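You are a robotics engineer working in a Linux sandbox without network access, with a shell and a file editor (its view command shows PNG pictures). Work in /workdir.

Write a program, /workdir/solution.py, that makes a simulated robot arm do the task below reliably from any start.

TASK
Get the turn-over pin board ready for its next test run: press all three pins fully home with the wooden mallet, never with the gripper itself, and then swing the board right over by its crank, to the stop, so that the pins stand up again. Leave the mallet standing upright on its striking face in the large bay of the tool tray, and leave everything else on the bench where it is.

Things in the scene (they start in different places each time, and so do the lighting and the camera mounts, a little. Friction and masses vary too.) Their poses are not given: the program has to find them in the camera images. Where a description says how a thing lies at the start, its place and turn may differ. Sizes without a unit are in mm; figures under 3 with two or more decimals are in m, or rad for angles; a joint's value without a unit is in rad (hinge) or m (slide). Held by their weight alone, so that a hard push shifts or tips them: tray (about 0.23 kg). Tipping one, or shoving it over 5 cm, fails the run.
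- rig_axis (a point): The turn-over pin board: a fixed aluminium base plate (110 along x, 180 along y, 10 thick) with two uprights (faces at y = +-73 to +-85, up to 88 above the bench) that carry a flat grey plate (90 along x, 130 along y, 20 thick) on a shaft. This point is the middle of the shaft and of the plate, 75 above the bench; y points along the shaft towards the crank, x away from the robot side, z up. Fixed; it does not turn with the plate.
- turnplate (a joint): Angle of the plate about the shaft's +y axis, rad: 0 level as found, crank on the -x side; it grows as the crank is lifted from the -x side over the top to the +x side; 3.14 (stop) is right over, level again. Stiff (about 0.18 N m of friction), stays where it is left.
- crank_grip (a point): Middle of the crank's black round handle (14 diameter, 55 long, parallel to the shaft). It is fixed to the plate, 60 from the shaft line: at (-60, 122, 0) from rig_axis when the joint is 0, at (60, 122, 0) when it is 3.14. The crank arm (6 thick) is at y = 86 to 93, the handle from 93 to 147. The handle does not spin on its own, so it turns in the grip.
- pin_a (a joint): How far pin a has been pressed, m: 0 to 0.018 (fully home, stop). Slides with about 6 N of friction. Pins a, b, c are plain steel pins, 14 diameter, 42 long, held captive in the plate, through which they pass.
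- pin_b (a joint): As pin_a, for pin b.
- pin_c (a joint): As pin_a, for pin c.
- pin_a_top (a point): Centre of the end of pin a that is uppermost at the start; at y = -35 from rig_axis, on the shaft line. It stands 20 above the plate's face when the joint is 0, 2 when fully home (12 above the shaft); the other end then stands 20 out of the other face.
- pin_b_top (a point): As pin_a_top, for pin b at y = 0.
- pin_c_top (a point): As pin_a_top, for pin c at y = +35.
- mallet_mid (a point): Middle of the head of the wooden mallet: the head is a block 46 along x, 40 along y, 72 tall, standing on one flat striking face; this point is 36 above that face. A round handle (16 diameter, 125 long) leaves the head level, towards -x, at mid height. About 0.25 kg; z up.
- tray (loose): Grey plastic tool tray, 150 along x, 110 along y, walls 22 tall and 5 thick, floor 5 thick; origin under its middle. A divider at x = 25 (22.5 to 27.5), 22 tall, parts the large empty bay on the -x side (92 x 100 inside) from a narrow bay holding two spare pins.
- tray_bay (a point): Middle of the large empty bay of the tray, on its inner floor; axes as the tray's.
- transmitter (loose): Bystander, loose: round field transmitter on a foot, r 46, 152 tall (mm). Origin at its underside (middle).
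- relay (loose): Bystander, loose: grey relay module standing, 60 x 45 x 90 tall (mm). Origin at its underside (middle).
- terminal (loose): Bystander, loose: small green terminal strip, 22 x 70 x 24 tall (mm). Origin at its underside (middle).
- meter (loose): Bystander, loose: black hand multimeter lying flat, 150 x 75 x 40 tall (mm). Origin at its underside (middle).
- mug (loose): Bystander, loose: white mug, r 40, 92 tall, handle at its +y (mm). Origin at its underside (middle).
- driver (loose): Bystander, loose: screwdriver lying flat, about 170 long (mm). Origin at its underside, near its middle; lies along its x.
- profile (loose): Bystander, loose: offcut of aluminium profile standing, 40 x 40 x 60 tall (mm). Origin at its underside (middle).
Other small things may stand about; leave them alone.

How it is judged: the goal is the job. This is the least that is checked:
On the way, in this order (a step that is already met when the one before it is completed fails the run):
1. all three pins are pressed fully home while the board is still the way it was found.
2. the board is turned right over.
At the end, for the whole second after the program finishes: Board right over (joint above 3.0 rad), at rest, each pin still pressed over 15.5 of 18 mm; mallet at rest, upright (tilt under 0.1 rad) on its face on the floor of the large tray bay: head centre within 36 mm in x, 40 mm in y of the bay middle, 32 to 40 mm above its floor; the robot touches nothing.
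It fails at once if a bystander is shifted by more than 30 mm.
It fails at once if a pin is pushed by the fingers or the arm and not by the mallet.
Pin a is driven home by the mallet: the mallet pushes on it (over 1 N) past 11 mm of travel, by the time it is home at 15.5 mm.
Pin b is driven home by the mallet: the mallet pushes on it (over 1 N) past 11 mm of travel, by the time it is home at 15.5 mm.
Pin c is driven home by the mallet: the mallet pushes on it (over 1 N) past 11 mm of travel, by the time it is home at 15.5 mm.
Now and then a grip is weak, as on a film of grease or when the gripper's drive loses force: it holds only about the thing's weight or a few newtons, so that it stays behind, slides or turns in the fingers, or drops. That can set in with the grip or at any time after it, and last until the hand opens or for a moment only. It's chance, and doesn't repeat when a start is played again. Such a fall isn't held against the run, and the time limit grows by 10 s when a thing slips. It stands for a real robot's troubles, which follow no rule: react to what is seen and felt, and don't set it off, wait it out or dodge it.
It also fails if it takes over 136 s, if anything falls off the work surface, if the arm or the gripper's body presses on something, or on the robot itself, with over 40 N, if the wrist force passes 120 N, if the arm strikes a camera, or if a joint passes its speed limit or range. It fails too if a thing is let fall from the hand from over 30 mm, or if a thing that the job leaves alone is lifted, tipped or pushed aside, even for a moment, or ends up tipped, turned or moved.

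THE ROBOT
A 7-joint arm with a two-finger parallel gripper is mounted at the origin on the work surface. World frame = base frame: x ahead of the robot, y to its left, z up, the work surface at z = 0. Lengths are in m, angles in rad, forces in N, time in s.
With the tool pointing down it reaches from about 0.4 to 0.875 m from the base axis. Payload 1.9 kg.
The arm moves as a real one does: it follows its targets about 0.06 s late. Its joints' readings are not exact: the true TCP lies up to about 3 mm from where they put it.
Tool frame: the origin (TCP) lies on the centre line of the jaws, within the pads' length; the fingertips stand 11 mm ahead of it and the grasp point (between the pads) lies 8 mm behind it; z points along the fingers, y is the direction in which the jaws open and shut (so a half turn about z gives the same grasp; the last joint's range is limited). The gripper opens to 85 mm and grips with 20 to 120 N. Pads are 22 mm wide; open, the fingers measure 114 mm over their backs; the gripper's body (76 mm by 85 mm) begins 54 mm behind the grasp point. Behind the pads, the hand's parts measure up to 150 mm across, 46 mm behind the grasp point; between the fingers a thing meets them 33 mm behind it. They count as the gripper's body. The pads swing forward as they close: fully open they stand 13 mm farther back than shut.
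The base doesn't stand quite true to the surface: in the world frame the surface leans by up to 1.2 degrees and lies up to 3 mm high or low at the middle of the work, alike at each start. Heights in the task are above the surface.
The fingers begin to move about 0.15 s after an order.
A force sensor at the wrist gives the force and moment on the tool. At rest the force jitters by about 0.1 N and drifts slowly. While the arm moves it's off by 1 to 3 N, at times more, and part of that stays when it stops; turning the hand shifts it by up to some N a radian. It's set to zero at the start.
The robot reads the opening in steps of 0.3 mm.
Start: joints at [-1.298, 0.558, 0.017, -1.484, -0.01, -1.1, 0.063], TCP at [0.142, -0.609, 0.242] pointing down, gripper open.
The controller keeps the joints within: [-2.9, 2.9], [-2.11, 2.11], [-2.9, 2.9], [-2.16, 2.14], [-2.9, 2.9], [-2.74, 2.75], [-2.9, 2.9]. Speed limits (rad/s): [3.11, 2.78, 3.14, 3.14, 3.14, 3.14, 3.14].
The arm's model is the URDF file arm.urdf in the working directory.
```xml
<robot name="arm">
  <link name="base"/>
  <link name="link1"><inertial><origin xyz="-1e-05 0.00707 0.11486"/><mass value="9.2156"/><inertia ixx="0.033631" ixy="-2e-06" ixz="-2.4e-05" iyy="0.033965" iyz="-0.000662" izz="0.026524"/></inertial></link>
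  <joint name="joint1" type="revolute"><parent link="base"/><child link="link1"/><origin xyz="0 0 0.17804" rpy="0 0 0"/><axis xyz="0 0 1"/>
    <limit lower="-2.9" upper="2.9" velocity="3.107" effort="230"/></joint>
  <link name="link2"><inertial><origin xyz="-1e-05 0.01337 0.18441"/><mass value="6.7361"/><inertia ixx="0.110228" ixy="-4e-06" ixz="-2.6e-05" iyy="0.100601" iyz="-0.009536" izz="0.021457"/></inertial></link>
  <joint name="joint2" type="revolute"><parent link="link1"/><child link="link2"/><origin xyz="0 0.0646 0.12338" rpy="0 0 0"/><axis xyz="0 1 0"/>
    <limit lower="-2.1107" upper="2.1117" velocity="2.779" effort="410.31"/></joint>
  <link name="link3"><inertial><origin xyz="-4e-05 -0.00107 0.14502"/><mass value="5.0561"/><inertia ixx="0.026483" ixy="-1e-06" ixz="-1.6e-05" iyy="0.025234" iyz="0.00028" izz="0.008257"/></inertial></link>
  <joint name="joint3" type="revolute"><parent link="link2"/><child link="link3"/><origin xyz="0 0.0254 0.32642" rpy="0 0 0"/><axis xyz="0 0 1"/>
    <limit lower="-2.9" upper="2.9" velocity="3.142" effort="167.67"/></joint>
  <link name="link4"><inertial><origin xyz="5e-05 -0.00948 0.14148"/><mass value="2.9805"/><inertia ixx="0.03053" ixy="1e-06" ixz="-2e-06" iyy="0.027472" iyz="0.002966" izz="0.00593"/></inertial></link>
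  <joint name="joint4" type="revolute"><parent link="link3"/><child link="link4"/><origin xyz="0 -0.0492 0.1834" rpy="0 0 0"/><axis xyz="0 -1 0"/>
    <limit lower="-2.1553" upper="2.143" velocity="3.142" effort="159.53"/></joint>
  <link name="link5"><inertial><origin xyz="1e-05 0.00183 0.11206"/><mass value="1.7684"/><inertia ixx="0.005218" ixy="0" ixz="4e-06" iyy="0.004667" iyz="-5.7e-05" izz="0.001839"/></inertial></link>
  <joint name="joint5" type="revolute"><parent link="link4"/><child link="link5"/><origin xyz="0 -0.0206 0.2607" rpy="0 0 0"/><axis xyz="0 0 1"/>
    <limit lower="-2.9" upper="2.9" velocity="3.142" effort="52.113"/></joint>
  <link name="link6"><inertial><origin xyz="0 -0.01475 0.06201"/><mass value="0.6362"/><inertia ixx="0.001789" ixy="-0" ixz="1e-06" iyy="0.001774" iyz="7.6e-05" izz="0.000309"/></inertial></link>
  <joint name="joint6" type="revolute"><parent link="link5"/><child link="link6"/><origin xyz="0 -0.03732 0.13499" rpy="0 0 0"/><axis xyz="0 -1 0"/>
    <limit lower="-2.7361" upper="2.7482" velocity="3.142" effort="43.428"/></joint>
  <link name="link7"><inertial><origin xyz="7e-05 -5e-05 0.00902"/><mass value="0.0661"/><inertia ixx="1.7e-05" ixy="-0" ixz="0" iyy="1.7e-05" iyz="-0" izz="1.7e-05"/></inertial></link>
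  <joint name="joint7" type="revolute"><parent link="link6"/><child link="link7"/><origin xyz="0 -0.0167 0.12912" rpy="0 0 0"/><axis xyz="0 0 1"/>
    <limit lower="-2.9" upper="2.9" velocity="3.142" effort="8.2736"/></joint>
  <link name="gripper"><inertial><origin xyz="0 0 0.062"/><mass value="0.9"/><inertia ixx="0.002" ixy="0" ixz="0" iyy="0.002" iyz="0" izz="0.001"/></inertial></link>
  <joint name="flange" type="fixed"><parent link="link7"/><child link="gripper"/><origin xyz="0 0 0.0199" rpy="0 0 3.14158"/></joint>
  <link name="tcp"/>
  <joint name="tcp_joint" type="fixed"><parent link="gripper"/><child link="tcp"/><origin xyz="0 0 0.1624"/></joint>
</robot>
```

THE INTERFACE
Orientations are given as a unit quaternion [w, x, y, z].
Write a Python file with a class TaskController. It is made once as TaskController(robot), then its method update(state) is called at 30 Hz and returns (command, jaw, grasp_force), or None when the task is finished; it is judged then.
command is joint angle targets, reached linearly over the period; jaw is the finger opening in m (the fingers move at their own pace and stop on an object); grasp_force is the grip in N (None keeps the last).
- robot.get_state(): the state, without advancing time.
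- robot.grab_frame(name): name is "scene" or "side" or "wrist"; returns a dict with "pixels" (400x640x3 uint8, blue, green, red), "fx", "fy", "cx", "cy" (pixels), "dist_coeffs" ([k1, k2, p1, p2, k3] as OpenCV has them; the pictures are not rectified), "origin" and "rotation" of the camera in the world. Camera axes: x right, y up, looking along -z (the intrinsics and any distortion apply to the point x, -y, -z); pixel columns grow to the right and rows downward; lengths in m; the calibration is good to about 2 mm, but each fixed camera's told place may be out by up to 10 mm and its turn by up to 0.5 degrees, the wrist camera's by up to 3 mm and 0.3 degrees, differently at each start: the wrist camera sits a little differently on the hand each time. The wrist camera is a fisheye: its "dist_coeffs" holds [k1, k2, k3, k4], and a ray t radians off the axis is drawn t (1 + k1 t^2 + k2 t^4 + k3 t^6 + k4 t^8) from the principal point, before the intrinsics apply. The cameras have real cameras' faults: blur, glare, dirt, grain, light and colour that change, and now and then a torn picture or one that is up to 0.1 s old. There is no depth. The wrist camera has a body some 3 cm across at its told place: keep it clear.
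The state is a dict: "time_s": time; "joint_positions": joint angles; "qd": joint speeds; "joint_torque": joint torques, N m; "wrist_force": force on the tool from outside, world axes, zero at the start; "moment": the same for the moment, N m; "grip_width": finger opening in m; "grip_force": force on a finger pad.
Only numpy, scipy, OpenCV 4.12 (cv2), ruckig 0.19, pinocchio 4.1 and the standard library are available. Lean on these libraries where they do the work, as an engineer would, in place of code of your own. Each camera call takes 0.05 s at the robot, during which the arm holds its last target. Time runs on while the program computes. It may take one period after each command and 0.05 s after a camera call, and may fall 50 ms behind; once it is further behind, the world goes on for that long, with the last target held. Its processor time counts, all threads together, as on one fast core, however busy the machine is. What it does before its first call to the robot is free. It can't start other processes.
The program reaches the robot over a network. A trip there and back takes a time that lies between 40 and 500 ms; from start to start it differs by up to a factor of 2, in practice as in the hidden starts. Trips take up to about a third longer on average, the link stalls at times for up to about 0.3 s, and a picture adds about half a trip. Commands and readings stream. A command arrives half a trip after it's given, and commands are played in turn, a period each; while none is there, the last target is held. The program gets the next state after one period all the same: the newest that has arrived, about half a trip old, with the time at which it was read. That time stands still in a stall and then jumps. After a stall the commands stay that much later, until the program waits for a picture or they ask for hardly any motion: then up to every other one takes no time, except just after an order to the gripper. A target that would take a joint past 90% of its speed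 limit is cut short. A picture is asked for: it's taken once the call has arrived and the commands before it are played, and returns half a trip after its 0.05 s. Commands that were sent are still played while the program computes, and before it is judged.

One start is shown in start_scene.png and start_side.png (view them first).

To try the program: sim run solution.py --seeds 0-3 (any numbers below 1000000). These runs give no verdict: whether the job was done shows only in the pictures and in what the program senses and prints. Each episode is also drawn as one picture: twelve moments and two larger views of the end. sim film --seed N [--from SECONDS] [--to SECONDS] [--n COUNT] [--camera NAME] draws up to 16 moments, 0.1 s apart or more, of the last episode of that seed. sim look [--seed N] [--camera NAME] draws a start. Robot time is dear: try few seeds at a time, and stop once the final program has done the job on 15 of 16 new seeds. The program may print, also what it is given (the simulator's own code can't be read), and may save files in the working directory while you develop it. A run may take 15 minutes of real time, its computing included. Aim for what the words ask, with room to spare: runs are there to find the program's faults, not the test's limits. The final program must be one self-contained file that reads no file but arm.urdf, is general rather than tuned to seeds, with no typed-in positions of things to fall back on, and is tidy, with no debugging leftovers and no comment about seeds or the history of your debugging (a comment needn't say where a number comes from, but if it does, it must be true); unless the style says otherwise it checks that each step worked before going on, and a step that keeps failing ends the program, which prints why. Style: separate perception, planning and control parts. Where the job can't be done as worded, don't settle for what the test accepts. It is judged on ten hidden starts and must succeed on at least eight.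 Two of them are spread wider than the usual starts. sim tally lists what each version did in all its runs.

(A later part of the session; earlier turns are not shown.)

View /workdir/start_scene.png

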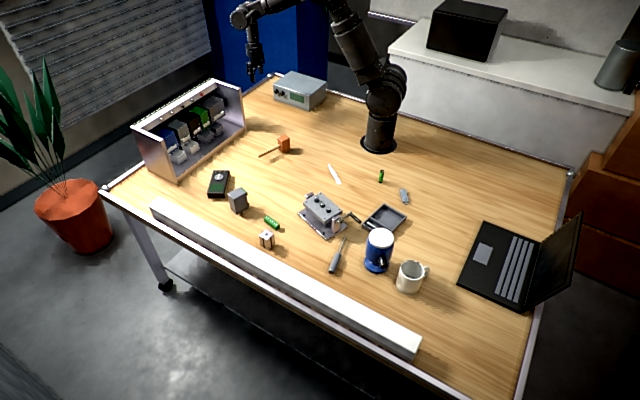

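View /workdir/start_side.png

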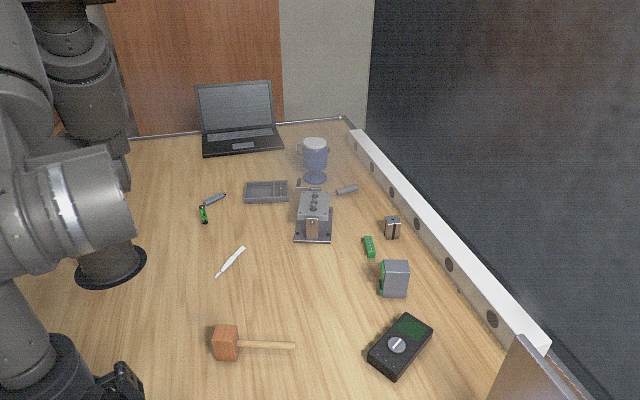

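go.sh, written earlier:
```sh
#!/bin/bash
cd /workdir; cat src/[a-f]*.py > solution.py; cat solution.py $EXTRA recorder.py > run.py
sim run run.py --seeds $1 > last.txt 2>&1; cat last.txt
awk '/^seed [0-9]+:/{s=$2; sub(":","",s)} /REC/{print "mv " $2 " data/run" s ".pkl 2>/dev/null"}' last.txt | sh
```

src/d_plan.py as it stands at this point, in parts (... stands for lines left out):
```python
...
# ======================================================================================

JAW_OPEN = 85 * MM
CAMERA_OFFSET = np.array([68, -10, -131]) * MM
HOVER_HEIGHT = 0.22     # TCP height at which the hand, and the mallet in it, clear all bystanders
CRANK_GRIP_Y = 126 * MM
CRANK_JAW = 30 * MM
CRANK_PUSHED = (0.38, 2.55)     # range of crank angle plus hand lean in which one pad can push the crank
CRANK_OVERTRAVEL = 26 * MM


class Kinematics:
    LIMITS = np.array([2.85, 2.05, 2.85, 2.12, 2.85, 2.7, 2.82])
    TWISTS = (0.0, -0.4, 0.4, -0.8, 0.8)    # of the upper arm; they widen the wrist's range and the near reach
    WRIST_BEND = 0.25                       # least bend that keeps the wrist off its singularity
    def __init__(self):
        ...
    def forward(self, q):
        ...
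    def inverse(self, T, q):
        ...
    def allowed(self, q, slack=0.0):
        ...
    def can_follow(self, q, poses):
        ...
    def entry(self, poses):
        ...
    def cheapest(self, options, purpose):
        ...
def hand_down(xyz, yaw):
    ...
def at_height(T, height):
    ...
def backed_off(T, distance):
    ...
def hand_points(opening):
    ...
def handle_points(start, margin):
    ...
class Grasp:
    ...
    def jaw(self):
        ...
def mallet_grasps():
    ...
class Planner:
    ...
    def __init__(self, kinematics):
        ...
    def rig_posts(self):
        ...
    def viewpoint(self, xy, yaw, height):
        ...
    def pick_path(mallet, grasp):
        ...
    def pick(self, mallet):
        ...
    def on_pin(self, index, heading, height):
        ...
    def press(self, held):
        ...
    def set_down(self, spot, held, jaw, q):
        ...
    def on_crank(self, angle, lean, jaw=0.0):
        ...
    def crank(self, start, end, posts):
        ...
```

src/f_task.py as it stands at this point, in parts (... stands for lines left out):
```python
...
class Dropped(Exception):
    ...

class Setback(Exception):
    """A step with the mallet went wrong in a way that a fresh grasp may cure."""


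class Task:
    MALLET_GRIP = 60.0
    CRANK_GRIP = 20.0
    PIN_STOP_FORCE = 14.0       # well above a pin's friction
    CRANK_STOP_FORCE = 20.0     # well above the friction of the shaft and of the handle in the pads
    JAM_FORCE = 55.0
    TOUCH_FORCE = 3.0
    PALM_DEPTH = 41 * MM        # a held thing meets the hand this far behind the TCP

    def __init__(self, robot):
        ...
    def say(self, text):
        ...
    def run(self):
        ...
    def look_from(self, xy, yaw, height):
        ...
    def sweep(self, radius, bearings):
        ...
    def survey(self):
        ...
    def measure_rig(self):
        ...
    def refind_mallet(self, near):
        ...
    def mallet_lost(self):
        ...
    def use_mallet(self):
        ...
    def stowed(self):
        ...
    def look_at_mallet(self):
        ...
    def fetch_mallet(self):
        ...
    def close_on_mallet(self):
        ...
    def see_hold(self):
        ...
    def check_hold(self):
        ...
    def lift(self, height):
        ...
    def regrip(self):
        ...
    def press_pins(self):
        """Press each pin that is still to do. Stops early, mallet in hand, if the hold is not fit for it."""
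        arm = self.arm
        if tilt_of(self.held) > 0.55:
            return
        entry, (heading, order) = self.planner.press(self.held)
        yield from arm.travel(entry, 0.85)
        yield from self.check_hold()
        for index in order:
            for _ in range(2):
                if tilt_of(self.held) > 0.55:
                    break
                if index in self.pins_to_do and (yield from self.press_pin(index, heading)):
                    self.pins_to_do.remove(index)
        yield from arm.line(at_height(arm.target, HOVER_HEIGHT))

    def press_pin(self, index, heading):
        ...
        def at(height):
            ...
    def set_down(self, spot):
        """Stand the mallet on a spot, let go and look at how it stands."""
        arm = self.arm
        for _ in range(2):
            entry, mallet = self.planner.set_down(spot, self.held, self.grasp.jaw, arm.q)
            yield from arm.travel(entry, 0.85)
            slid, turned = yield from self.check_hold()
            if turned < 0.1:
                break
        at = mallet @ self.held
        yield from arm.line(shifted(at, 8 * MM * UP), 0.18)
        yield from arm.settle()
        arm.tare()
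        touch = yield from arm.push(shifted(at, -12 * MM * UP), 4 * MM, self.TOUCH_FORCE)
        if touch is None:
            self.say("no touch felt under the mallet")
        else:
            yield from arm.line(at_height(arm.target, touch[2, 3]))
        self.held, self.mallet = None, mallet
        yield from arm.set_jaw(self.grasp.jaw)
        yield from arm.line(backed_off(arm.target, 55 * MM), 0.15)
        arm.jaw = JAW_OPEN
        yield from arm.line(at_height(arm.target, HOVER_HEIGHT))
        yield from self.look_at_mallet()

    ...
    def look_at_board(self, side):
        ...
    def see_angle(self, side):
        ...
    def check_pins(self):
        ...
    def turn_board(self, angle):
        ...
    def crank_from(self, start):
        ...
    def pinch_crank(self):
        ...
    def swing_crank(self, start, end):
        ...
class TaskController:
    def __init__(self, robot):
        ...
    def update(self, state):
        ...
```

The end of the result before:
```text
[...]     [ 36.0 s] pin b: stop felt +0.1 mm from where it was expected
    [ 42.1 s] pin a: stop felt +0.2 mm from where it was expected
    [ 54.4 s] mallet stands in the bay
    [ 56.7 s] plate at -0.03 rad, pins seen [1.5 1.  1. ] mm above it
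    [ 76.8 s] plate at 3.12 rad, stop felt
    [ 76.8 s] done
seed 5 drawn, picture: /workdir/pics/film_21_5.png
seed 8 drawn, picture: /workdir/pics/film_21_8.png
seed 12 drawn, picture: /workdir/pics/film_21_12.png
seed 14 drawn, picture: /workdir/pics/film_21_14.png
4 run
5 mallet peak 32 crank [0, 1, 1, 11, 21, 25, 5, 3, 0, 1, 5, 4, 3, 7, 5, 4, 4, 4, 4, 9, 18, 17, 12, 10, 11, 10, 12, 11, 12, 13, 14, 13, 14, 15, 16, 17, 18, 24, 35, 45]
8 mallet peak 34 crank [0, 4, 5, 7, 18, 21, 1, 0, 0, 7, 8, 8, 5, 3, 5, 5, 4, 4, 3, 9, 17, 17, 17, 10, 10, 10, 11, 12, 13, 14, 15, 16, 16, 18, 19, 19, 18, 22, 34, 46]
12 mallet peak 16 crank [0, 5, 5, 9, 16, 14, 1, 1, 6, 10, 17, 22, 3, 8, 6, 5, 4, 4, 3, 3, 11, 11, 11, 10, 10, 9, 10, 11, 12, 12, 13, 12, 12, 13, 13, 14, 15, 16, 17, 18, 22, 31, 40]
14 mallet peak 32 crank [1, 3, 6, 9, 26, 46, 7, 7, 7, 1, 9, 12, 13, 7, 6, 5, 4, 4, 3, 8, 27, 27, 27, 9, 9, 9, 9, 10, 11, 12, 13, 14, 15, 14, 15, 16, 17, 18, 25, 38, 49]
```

```bash
cd /workdir; python3 -c "
exec(open('an.py').read())
fr,log=load(14); dump(log,60.5,74.5,9)"
cat > inject.py <<'E'


_Plain = TaskController
class TaskController(_Plain):
    """dev only: lets the mallet go once, part-way through a carry"""
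    def __init__(s, robot):
        super().__init__(robot); s._n = 0; s._k = 0; s._rng = None
    def update(s, st):
        out = super().update(st)
        if s._rng is None and s.task.rig is not None:
            s._rng = np.random.default_rng(int(abs(s.task.rig[0, 3]) * 1e4)); s._at = s._rng.integers(5, 60); s._late = s._rng.random() < .4
            print('inject', s._at, s._late)
        if out is not None and s.task.held is not None and s.arm.target[2, 3] > .2 and (not s._late or not s.task.pins_to_do): s._n += 1
        if out is not None and s._rng is not None and s._n > s._at and s._k < 10:
            s._k += 1; return out[0], s.task.grasp.width + .006, out[2]
        return out
E
EXTRA=inject.py ./go.sh 20-23 | grep -v REC
```

View /workdir/pics/film_21_8.png

```text
60.51 [452.8 116.7  62.2] [451.9 116.9  63.8] [-0.  -0.   2.5] [ 0.01 -0.   -0.01] w 30.1 f 0
60.81 [452.8 116.7  62.2] [451.8 116.8  60.5] [-0.1  0.4  0.2] [ 0.03 -0.    0.  ] w 30.1 f 0
61.11 [452.8 116.7  62.2] [452.3 116.3  61.4] [ 0.1 -0.2  0.1] [-0.  0. -0.] w 30.1 f 0
61.41 [452.8 116.7  62.2] [452.6 116.4  62.1] [ 0.4 -0.   0.2] [ 0. -0.  0.] w 15.4 f 0
61.71 [452.8 116.7  62.4] [452.7 116.5  62.1] [0.3 2.7 0.3] [ 0.42 -0.01  0.04] w 13.3 f 26
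62.01 [453.2 117.1  70.9] [452.8 116.4  62.1] [-2.8  5.8  0.2] [0.97 0.5  0.03] w 13.3 f 26
62.31 [454.6 118.6  79.7] [452.7 116.4  63.8] [-1.7  5.8 -7. ] [0.81 0.46 0.03] w 13.3 f 26
62.61 [455.7 119.8  84.4] [453.1 116.8  72.2] [ 11.4  19.6 -12. ] [ 3.1  -1.61  0.08] w 13.3 f 26
62.91 [455.7 119.8  84.4] [454.8 118.1  80.5] [  5.3  41.2 -19.4] [ 6.64 -0.59  0.25] w 13.3 f 26
63.21 [455.7 119.8  84.4] [454.5 117.6  82.7] [ 3.1  4.5 -3.9] [ 0.92 -0.43  0.03] w 17.9 f 3
63.51 [457.1 121.3  84.4] [454.  117.3  82.8] [ 5.3  3.  -3.8] [ 0.51 -0.81  0.  ] w 19.0 f 3
63.81 [458.9 123.2  90.2] [454.  117.3  82.8] [ 5.2  2.9 -3.7] [ 0.5  -0.81  0.01] w 19.0 f 3
64.11 [464.7 129.2 105.6] [454.4 117.4  83.8] [ 0.4 -0.5 -0. ] [-0.01  0.02 -0.01] w 19.0 f 0
64.41 [472.4 137.3 118.4] [459.  122.5  94.6] [-0.7 -9.3 -0.1] [-1.58  0.22  0.07] w 19.0 f 4
64.71 [481.5 147.  127.4] [465.1 129.2 109.9] [ -3.  -10.7   4.3] [-1.85  0.65  0.06] w 19.0 f 5
65.01 [491.5 157.5 130.8] [473.1 137.8 121.9] [-5.3 -9.2  7.5] [-1.62  1.04  0.05] w 19.0 f 5
65.31 [501.8 168.4 130.5] [483.6 148.8 131.4] [-5.9 -0.9  2.5] [-0.13  1.19 -0.03] w 19.0 f 2
65.61 [511.8 178.8 126.5] [495.3 160.3 134.5] [-3.1 -2.9  3.9] [-0.48  0.6  -0.01] w 19.0 f 2
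65.91 [520.7 188.3 119. ] [505.6 171.5 130. ] [-1.8 -2.4  3.4] [-0.45  0.37  0.01] w 19.0 f 2
66.21 [528.1 196.  108.6] [515.3 181.8 124.4] [-1.9 -2.3  3.1] [-0.39  0.34  0.01] w 19.0 f 1
66.51 [529.5 197.6 104.6] [523.  190.3 115.8] [-1.1 -2.4  2.5] [-0.41  0.27  0.01] w 19.0 f 1
66.81 [528.3 196.3 104.6] [529.4 197.2 104.8] [-1.1 -1.9  2.4] [-0.32  0.3   0.01] w 19.0 f 1
67.11 [528.3 196.3 104.6] [530.  197.7 103.5] [-7.2 -3.  -1.3] [-0.46  1.23 -0.03] w 19.0 f 3
67.41 [528.3 196.3 104.6] [528.8 196.6 102.9] [ -4.4 -20.7 -16.4] [-3.44  0.65  0.09] w 13.3 f 25
67.71 [529.4 197.4 102.2] [528.8 196.6 102.9] [ -4.1 -20.9 -15.8] [-3.5   0.61  0.07] w 13.3 f 25
68.01 [532.2 200.4  94.2] [528.8 196.6 102.9] [ -4.2 -21.1 -16. ] [-3.51  0.61  0.08] w 13.3 f 25
68.31 [534.1 202.4  85.7] [529.7 197.4 100.4] [-6.4 -5.   3.3] [-1.05  1.29  0.06] w 13.3 f 27
68.61 [534.9 203.2  80.1] [532.2 200.   92.4] [-4.6 -3.1  7.5] [-0.69  1.09  0.03] w 13.3 f 28
68.91 [534.9 203.2  78.9] [534.1 201.9  83.8] [-4.2 -2.4  8.1] [-0.6   1.    0.02] w 13.3 f 28
69.21 [534.9 203.2  77.7] [534.7 202.4  80.7] [-4.2 -2.1  8.2] [-0.56  1.05  0.02] w 13.3 f 29
69.51 [534.9 203.2  76.5] [534.8 202.5  79.8] [-5.7 -1.2  8.5] [-0.4   1.31  0.02] w 13.3 f 29
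69.81 [534.9 203.2  75.3] [535.  202.6  78.7] [-7.2 -0.1  8.4] [-0.21  1.52  0.03] w 13.3 f 29
70.11 [534.9 203.2  74.1] [535.1 202.7  77.6] [-8.3  1.   8.4] [-0.04  1.73  0.03] w 13.3 f 29
70.41 [534.9 203.2  72.9] [535.3 202.8  76.5] [-9.6  2.1  8.4] [0.09 1.94 0.05] w 13.3 f 29
70.71 [534.9 203.2  71.7] [535.4 202.9  75.4] [-10.5   2.6   8.4] [0.19 2.15 0.05] w 13.3 f 29
71.01 [534.9 203.2  70.5] [535.6 203.   74.3] [-11.8   2.4   8.4] [0.22 2.34 0.05] w 13.3 f 29
71.31 [534.9 203.2  69.3] [535.7 203.2  73.3] [-10.5  -2.4   8.9] [-0.69  2.15  0.03] w 13.3 f 29
71.61 [534.9 203.2  68.1] [535.8 203.2  72.2] [-11.2  -2.5   9.3] [-0.69  2.31 -0.01] w 13.3 f 29
71.91 [534.9 203.2  66.9] [535.9 203.2  71.1] [-12.5  -2.5   9.2] [-0.71  2.49 -0.02] w 13.3 f 29
72.21 [534.9 203.2  65.7] [536.  203.3  69.9] [-13.4  -2.9   9.4] [-0.76  2.68 -0.03] w 13.3 f 29
72.51 [534.9 203.2  64.5] [536.  203.3  68.8] [-14.5  -3.7   9.3] [-0.84  2.86 -0.04] w 13.3 f 29
72.81 [534.9 203.2  63.3] [536.1 203.3  67.9] [-16.7  -4.   18. ] [-0.9   3.23 -0.06] w 13.3 f 30
73.11 [534.9 203.2  63. ] [536.1 203.4  67.7] [-20.1  -4.3  31.5] [-0.98  3.77 -0.05] w 13.3 f 31
73.41 [534.9 203.2  63. ] [536.2 203.4  67.4] [-22.4  -4.9  43.4] [-0.99  4.16 -0.04] w 13.3 f 32
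73.71 [534.9 203.2  63. ] [539.4 204.8  65.1] [ 0.5 -0.2  0.4] [ 0.01  0.   -0.01] w 30.1 f 0
74.01 [534.9 203.2  81.2] [536.8 203.6  63.7] [ 0.6 -0.5  0.4] [ 0.    0.01 -0.01] w 30.1 f 0
74.31 [534.9 203.2 114.6] [535.5 203.   63.3] [1.  0.  0.5] [ 0.02 -0.02 -0.01] w 30.1 f 0
seed 20: ran (55.83 s, 4.4 s of it while the program computed)
  peaks (forces smoothed over 0.04 s; joint_speed as a share of its limit): {'wrist_N': 27.14, 'joint_speed': 0.68}
  printed:
    [  6.3 s] match: board 0.67, tray 0.78, mallet 1.03
    inject 48 True
    [ 30.6 s] pin c: stop felt -2.2 mm from where it was expected
    [ 36.5 s] pin b: stop felt -2.0 mm from where it was expected
    [ 42.2 s] pin a: stop felt -1.5 mm from where it was expected
    [ 47.1 s] the mallet fell from the hand
    [ 51.5 s] mallet found again, tilted 1.54 rad, match 0.66
    [ 51.5 s] giving up: no way within the arm's reach to pick up the mallet
seed 21: ran (31.24 s, 3.81 s of it while the program computed)
  peaks (forces smoothed over 0.04 s; joint_speed as a share of its limit): {'wrist_N': 9.52, 'joint_speed': 0.68}
  printed:
    [  6.2 s] match: board 0.66, tray 0.82, mallet 0.91
    inject 38 False
    [ 22.7 s] the mallet fell from the hand
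    [ 27.2 s] mallet found again, tilted 1.49 rad, match 0.63
    [ 27.2 s] giving up: no way within the arm's reach to pick up the mallet
seed 22: ran (118.1 s, 4.43 s of it while the program computed)
  peaks (forces smoothed over 0.04 s; joint_speed as a share of its limit): {'wrist_N': 46.06, 'joint_speed': 0.68}
  printed:
    [  6.5 s] match: board 0.69, tray 0.87, mallet 1.09
    inject 9 False
    [ 23.1 s] the mallet fell from the hand
    [ 27.5 s] mallet found again, tilted 1.56 rad, match 0.99
    [ 35.4 s] in the hand the mallet is 6 mm and 0.01 rad from where it was
    [ 49.9 s] mallet stands in the bay
    [ 66.7 s] pin c: stop felt -1.2 mm from where it was expected
    [ 73.2 s] pin b: stop felt -1.5 mm from where it was expected
    [ 79.3 s] pin a: stop felt -1.3 mm from where it was expected
    [ 92.4 s] mallet stands in the bay
    [ 95.1 s] plate at 0.00 rad, pins seen [3. 2. 2.] mm above it
    [115.5 s] plate at 3.14 rad, stop felt
    [115.5 s] done
seed 23: ran (51.64 s, 3.56 s of it while the program computed)
  peaks (forces smoothed over 0.04 s; joint_speed as a share of its limit): {'wrist_N': 26.21, 'joint_speed': 0.68}
  printed:
    [  6.1 s] match: board 0.46, tray 0.77, mallet 0.82
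    inject 35 True
    [ 27.7 s] pin c: stop felt -1.1 mm from where it was expected
    [ 33.3 s] pin b: stop felt -1.0 mm from where it was expected
    [ 39.0 s] pin a: stop felt -1.4 mm from where it was expected
    [ 43.5 s] the mallet fell from the hand
    [ 48.2 s] mallet found again, tilted 1.32 rad, match 0.71
    [ 48.2 s] giving up: no way within the arm's reach to pick up the mallet
seed 20 drawn, picture: /workdir/pics/film_25_20.png
seed 21 drawn, picture: /workdir/pics/film_25_21.png
seed 22 drawn, picture: /workdir/pics/film_25_22.png
seed 23 drawn, picture: /workdir/pics/film_25_23.png
4 run
```

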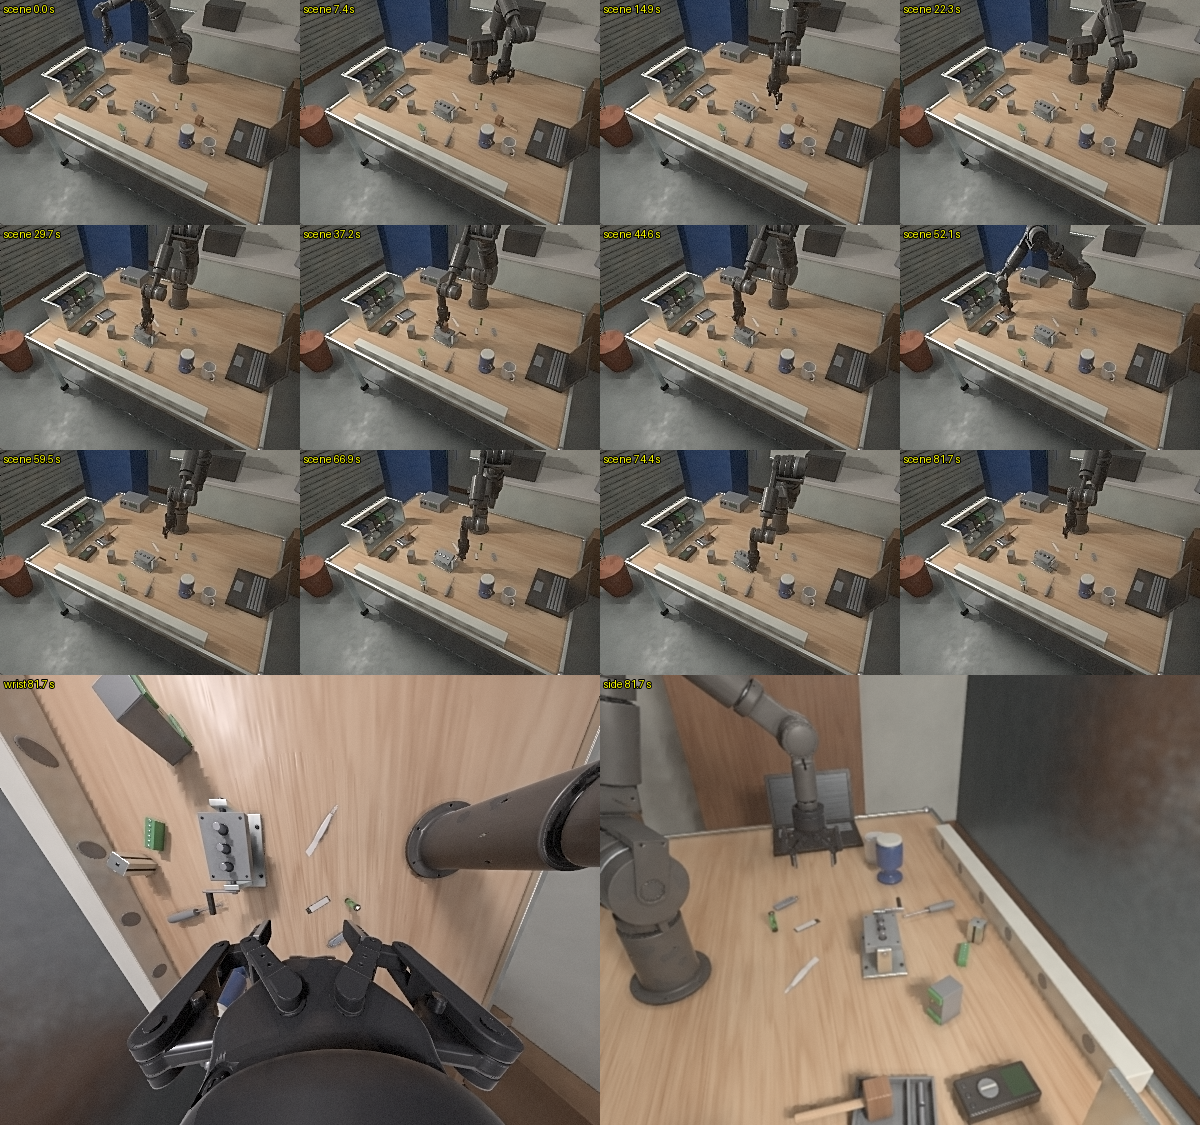

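```bash
cd /workdir; cat > t9.py <<'E'
exec(open('an.py').read())
ims=[]
for s in (20,21,23):
    fr,log=load(s); vs=[View(f) for f in fr[-2:]]; M,sc=find_fallen_mallet(vs); print(s,sc,'\n',M)
    ims+=[draw(MALLET,M,v,110,450) for v in vs]
fr,log=load(22); k=[i for i,f in enumerate(fr) if f['t']>34][0]
ims+=[cv2.resize(fr[k]['pixels'][:,120:520],(450,450)),cv2.resize(fr[k+2]['pixels'][:,120:520],(450,450))]
sheet(ims,4)
E
python3 t9.py; sim film --seed 22 --from 22 --to 50 --n 12 --camera side;  sim film --seed 21 --from 21.5 --to 23.2 --n 12 --camera side
```

View /workdir/m.png

```text
20 0.659706684721101 
 [[ 0.9674 -0.0643 -0.245   0.5198]
 [-0.2463 -0.0125 -0.9691 -0.5539]
 [ 0.0593  0.9979 -0.028   0.0201]
 [ 0.      0.      0.      1.    ]]
21 0.6308048184840401 
 [[-0.9201  0.3905  0.0316  0.7787]
 [ 0.059   0.0585  0.9965 -0.0084]
 [ 0.3873  0.9187 -0.0769  0.0152]
 [ 0.      0.      0.      1.    ]]
23 0.7055310954885747 
 [[ 0.7441  0.1118 -0.6587  0.621 ]
 [-0.5665 -0.4169 -0.7108 -0.4635]
 [-0.354   0.902  -0.2469  0.0093]
 [ 0.      0.      0.      1.    ]]
picture: /workdir/pics/part_1_22.png
picture: /workdir/pics/part_2_21.png
```

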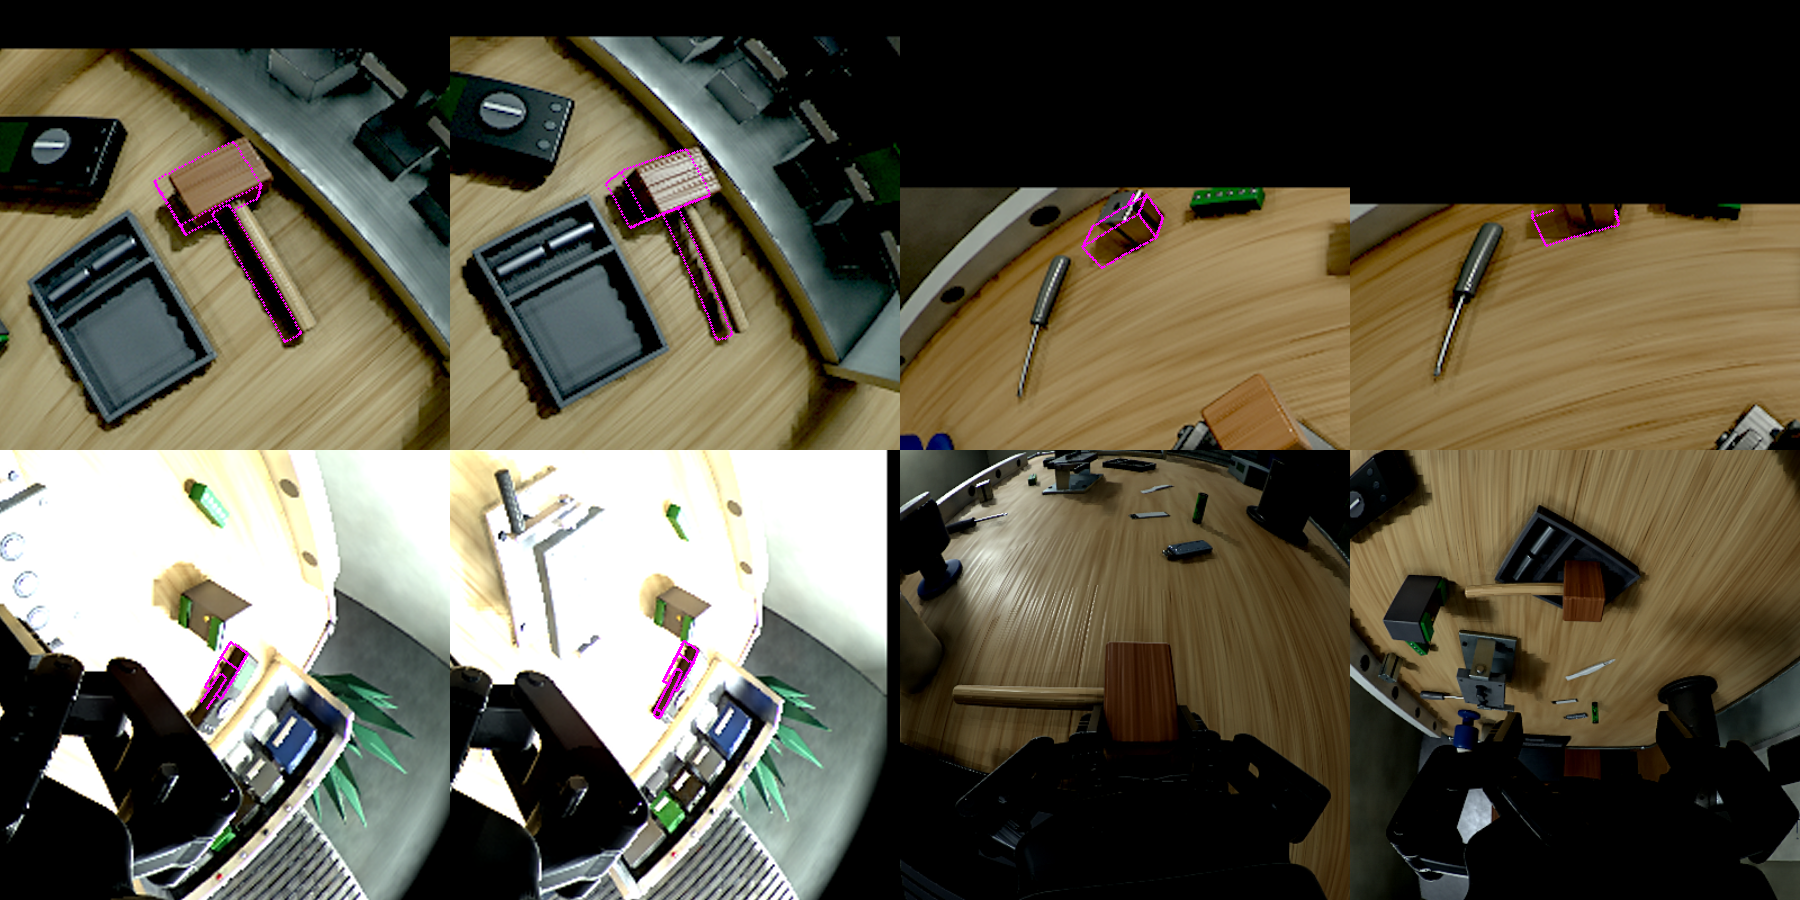

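```bash
cd /workdir; python3 -c "
exec(open('an.py').read())
ims=[]
for s in (20,21,23):
    fr,log=load(s); ims+=[f['pixels'] for f in fr[-2:]]
sheet(ims,2)"
```

View /workdir/m.png

View /workdir/pics/part_2_21.png

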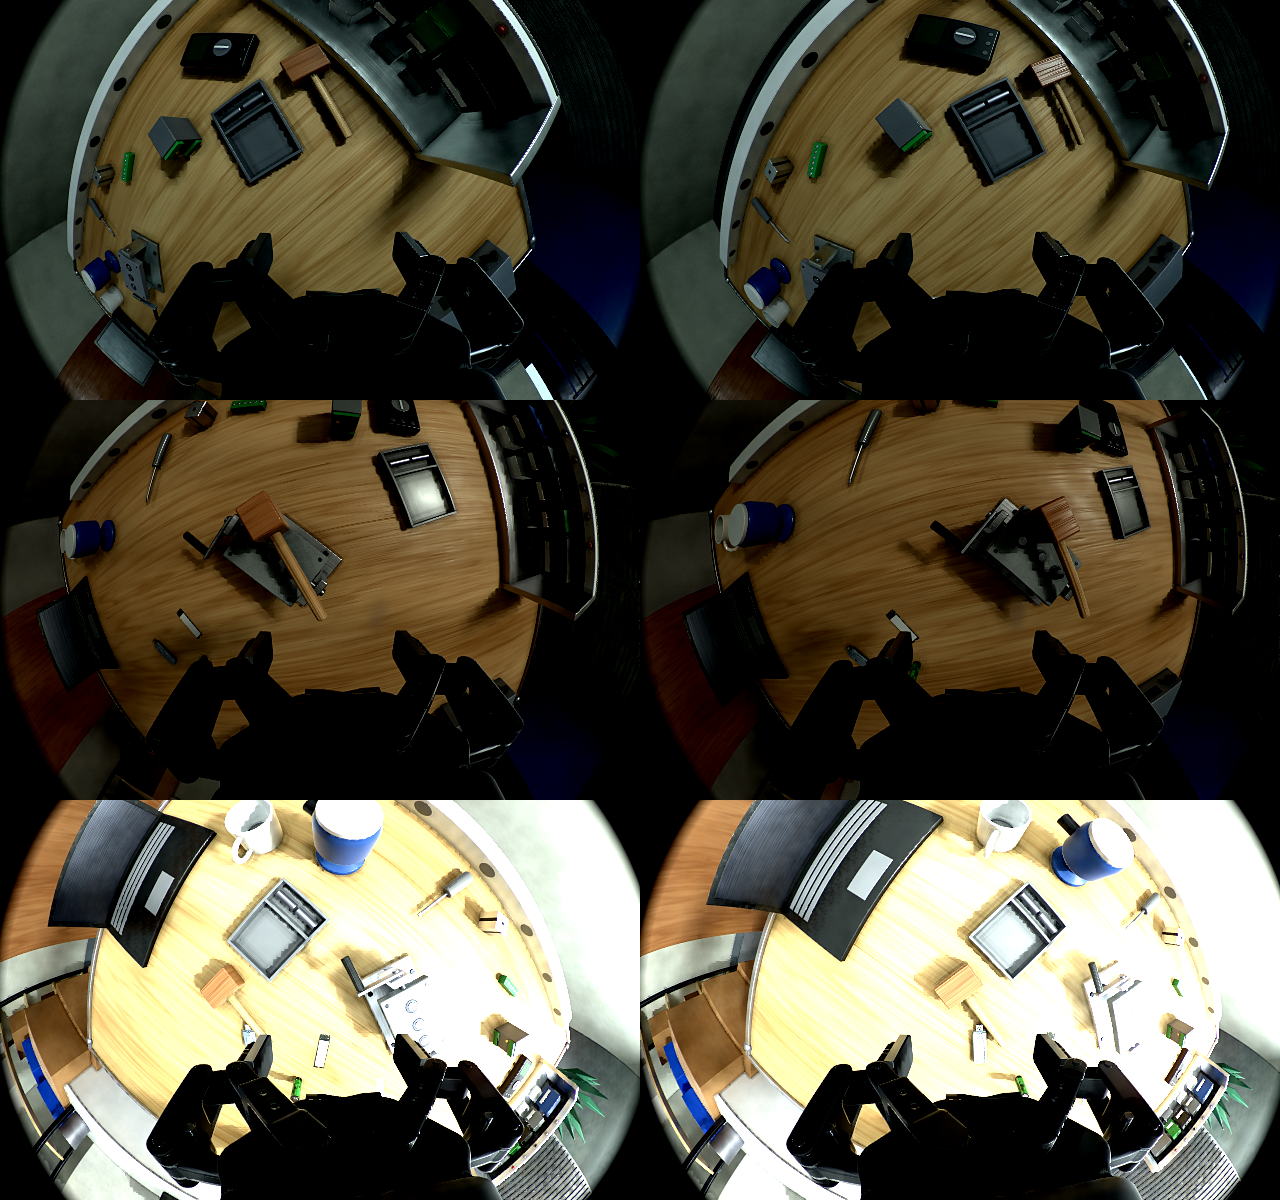

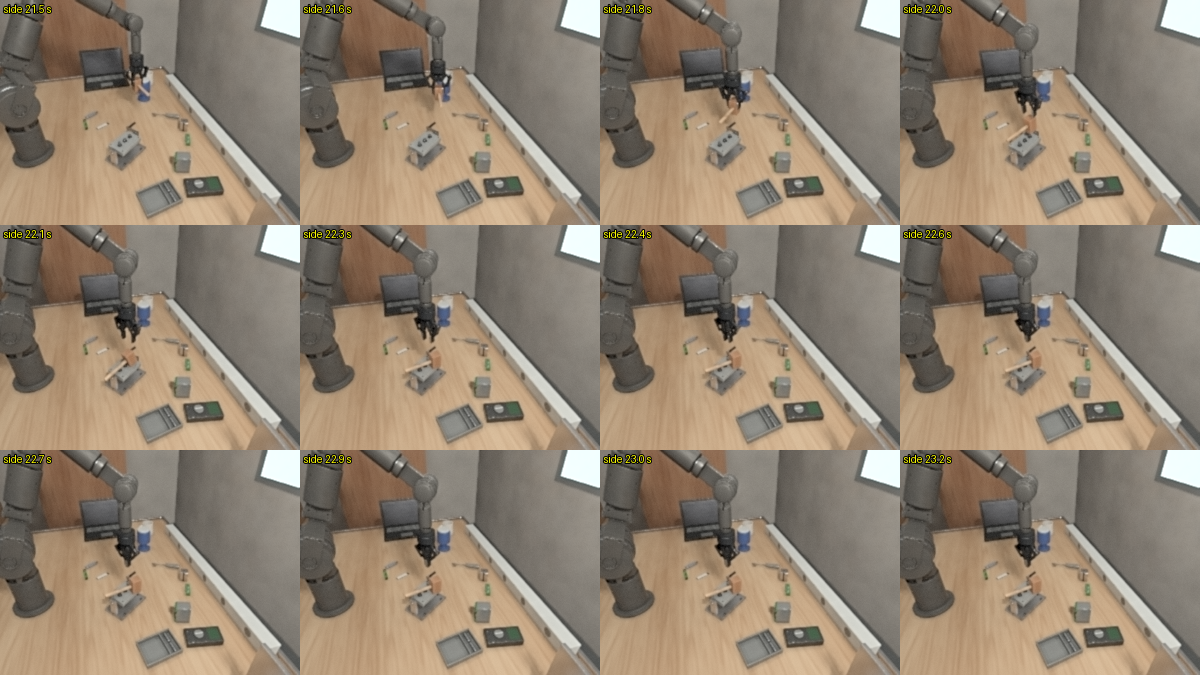

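```bash
cd /workdir; for s in 20 21 22 23; do cp data/run$s.pkl data/rund$s.pkl; done
sed -i 's/CRANK_PUSHED = (0.38/CRANK_PUSHED = (0.33/; s/CRANK_OVERTRAVEL = 26/CRANK_OVERTRAVEL = 28/' src/d_plan.py
sed -i 's/arm.travel(entry, 0.85)/arm.travel(entry, self.CARRY_PACE)/; s/^    CRANK_GRIP = 20.0/    CRANK_GRIP = 20.0\n    CARRY_PACE = 0.6/' src/f_task.py
./go.sh 30-37 | grep -v 'REC\|drawn\|printed'; python3 -c "
exec(open('an.py').read())
for s in range(30,38): phases(s)"
```

```text
seed 30: ran (99.07 s, 4.28 s of it while the program computed)
  peaks (forces smoothed over 0.04 s; joint_speed as a share of its limit): {'wrist_N': 37.54, 'joint_speed': 0.68}
    [  6.1 s] match: board 0.61, tray 0.80, mallet 0.86
    [ 18.4 s] in the hand the mallet is 12 mm and 0.57 rad from where it was
    [ 20.6 s] taking a new grip
    [ 26.3 s] in the hand the mallet is 15 mm and 0.43 rad from where it was
    [ 28.4 s] taking a new grip
    [ 29.4 s] the mallet did not stay standing between the fingers
    [ 34.5 s] mallet found again, tilted 0.03 rad, match 0.84
    [ 50.0 s] pin c: stop felt -1.2 mm from where it was expected
    [ 55.7 s] pin b: stop felt -1.1 mm from where it was expected
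    [ 61.7 s] pin a: stop felt -1.8 mm from where it was expected
    [ 74.2 s] mallet stands in the bay
    [ 77.0 s] plate at -0.03 rad, pins seen [1. 1. 1.] mm above it
    [ 96.8 s] plate at 3.09 rad, stop felt
    [ 96.8 s] done
seed 31: ran (80.06 s, 2.87 s of it while the program computed)
  peaks (forces smoothed over 0.04 s; joint_speed as a share of its limit): {'wrist_N': 45.92, 'joint_speed': 0.68}
    [  6.5 s] match: board 0.69, tray 0.86, mallet 0.77
    [ 29.6 s] pin c: stop felt -1.9 mm from where it was expected
    [ 36.1 s] pin b: stop felt -2.3 mm from where it was expected
    [ 42.3 s] pin a: stop felt -2.1 mm from where it was expected
    [ 55.4 s] mallet stands in the bay
    [ 57.6 s] plate at 0.00 rad, pins seen [1. 1. 1.] mm above it
    [ 77.5 s] plate at 3.17 rad, stop felt
    [ 77.5 s] done
seed 32: ran (79.23 s, 3.01 s of it while the program computed)
  peaks (forces smoothed over 0.04 s; joint_speed as a share of its limit): {'wrist_N': 37.89, 'joint_speed': 0.68}
    [  6.2 s] match: board 0.67, tray 0.80, mallet 0.92
    [ 31.6 s] pin c: stop felt -0.9 mm from where it was expected
    [ 37.5 s] pin b: stop felt -1.1 mm from where it was expected
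    [ 43.3 s] pin a: stop felt -1.1 mm from where it was expected
    [ 55.1 s] mallet stands in the bay
    [ 57.3 s] plate at 0.00 rad, pins seen [2.  1.5 2. ] mm above it
    [ 76.9 s] plate at 3.14 rad, stop felt
    [ 76.9 s] done
seed 33: ran (79.63 s, 2.93 s of it while the program computed)
  peaks (forces smoothed over 0.04 s; joint_speed as a share of its limit): {'wrist_N': 44.12, 'joint_speed': 0.68}
    [  6.4 s] match: board 0.66, tray 0.78, mallet 1.00
    [ 31.5 s] pin c: stop felt -1.1 mm from where it was expected
    [ 37.7 s] pin b: stop felt -1.7 mm from where it was expected
    [ 43.6 s] pin a: stop felt -1.3 mm from where it was expected
    [ 55.7 s] mallet stands in the bay
    [ 57.8 s] plate at 0.00 rad, pins seen [1.5 1.  1.5] mm above it
    [ 77.1 s] plate at 3.14 rad, stop felt
    [ 77.1 s] done
seed 34: ran (78.99 s, 3.11 s of it while the program computed)
  peaks (forces smoothed over 0.04 s; joint_speed as a share of its limit): {'wrist_N': 44.71, 'joint_speed': 0.68}
    [  6.2 s] match: board 0.66, tray 0.82, mallet 0.84
    [ 29.7 s] pin c: stop felt -1.7 mm from where it was expected
    [ 35.5 s] pin b: stop felt -1.7 mm from where it was expected
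    [ 41.2 s] pin a: stop felt -1.4 mm from where it was expected
    [ 53.9 s] mallet stands in the bay
    [ 56.6 s] plate at 0.00 rad, pins seen [1. 1. 2.] mm above it
    [ 76.6 s] plate at 3.14 rad, stop felt
    [ 76.6 s] done
seed 35: ran (86.36 s, 4.54 s of it while the program computed)
  peaks (forces smoothed over 0.04 s; joint_speed as a share of its limit): {'wrist_N': 41.56, 'joint_speed': 0.68}
    [  6.2 s] match: board 0.61, tray 0.68, mallet 0.38
    [ 14.7 s] match: board 0.56, tray 0.77, mallet 0.64
    [ 38.0 s] pin c: stop felt -1.4 mm from where it was expected
    [ 43.8 s] pin b: stop felt -1.2 mm from where it was expected
    [ 49.9 s] pin a: stop felt -1.9 mm from where it was expected
    [ 62.3 s] mallet stands in the bay
    [ 64.3 s] plate at -0.03 rad, pins seen [1.  1.  1.5] mm above it
    [ 83.9 s] plate at 3.12 rad, stop felt
    [ 83.9 s] done
seed 36: ran (75.91 s, 3.08 s of it while the program computed)
  peaks (forces smoothed over 0.04 s; joint_speed as a share of its limit): {'wrist_N': 35.4, 'joint_speed': 0.68}
    [  6.0 s] match: board 0.68, tray 0.82, mallet 0.95
    [ 28.5 s] pin c: stop felt -1.3 mm from where it was expected
    [ 34.0 s] pin b: stop felt -1.0 mm from where it was expected
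    [ 39.6 s] pin a: stop felt -1.2 mm from where it was expected
    [ 52.0 s] mallet stands in the bay
    [ 54.1 s] plate at 0.00 rad, pins seen [1.  1.5 1. ] mm above it
    [ 73.7 s] plate at 3.14 rad, stop felt
    [ 73.7 s] done
seed 37: ran (80.12 s, 3.0 s of it while the program computed)
  peaks (forces smoothed over 0.04 s; joint_speed as a share of its limit): {'wrist_N': 41.88, 'joint_speed': 0.68}
    [  6.4 s] match: board 0.56, tray 0.81, mallet 0.88
    [ 29.1 s] pin c: stop felt -0.4 mm from where it was expected
    [ 35.5 s] pin b: stop felt -0.9 mm from where it was expected
    [ 41.6 s] pin a: stop felt -0.9 mm from where it was expected
    [ 54.9 s] mallet stands in the bay
    [ 56.9 s] plate at 0.00 rad, pins seen [1.5 1.  1.5] mm above it
    [ 77.5 s] plate at 3.12 rad, stop felt
    [ 77.5 s] done
8 run
30 mallet peak 25 crank [0, 4, 6, 15, 19, 20, 1, 0, 4, 8, 10, 3, 7, 5, 4, 4, 4, 2, 7, 10, 10, 9, 9, 9, 8, 10, 10, 10, 11, 11, 12, 12, 13, 14, 15, 16, 16, 18, 22, 32, 27]
31 mallet peak 46 crank [0, 6, 6, 9, 20, 28, 2, 0, 1, 6, 10, 13, 13, 7, 5, 5, 4, 4, 3, 10, 17, 17, 17, 10, 10, 9, 10, 11, 12, 12, 12, 13, 13, 14, 15, 16, 17, 23, 37, 46]
32 mallet peak 26 crank [0, 7, 7, 12, 22, 25, 0, 0, 4, 9, 10, 3, 8, 5, 4, 4, 3, 3, 9, 18, 17, 18, 10, 9, 9, 10, 10, 11, 12, 13, 13, 13, 14, 15, 16, 17, 18, 23, 33, 27]
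33 mallet peak 31 crank [0, 8, 8, 10, 21, 32, 2, 0, 6, 9, 10, 9, 3, 7, 5, 4, 5, 4, 5, 13, 16, 16, 13, 10, 11, 10, 11, 13, 14, 12, 13, 14, 15, 16, 17, 18, 27, 40]
34 mallet peak 29 crank [0, 1, 1, 15, 23, 26, 4, 0, 1, 7, 7, 7, 4, 6, 5, 4, 4, 3, 9, 17, 16, 17, 10, 10, 9, 11, 11, 11, 12, 13, 14, 14, 15, 15, 16, 17, 18, 28, 42]
35 mallet peak 51 crank [0, 3, 3, 14, 26, 28, 4, 0, 4, 6, 8, 9, 3, 6, 5, 4, 4, 3, 9, 25, 24, 24, 10, 10, 9, 10, 10, 11, 13, 13, 13, 13, 14, 15, 16, 17, 18, 19, 24, 34, 42]
36 mallet peak 26 crank [0, 7, 7, 20, 28, 2, 8, 3, 1, 11, 12, 4, 7, 5, 4, 4, 4, 2, 8, 12, 12, 9, 10, 10, 9, 11, 12, 13, 12, 12, 13, 15, 16, 17, 18, 17, 18, 18, 23, 33]
37 mallet peak 38 crank [0, 8, 7, 8, 18, 17, 1, 0, 6, 7, 10, 13, 4, 7, 5, 4, 4, 4, 2, 9, 11, 11, 13, 9, 9, 9, 10, 10, 11, 12, 13, 13, 12, 13, 14, 15, 16, 17, 18, 20, 29, 39]
```

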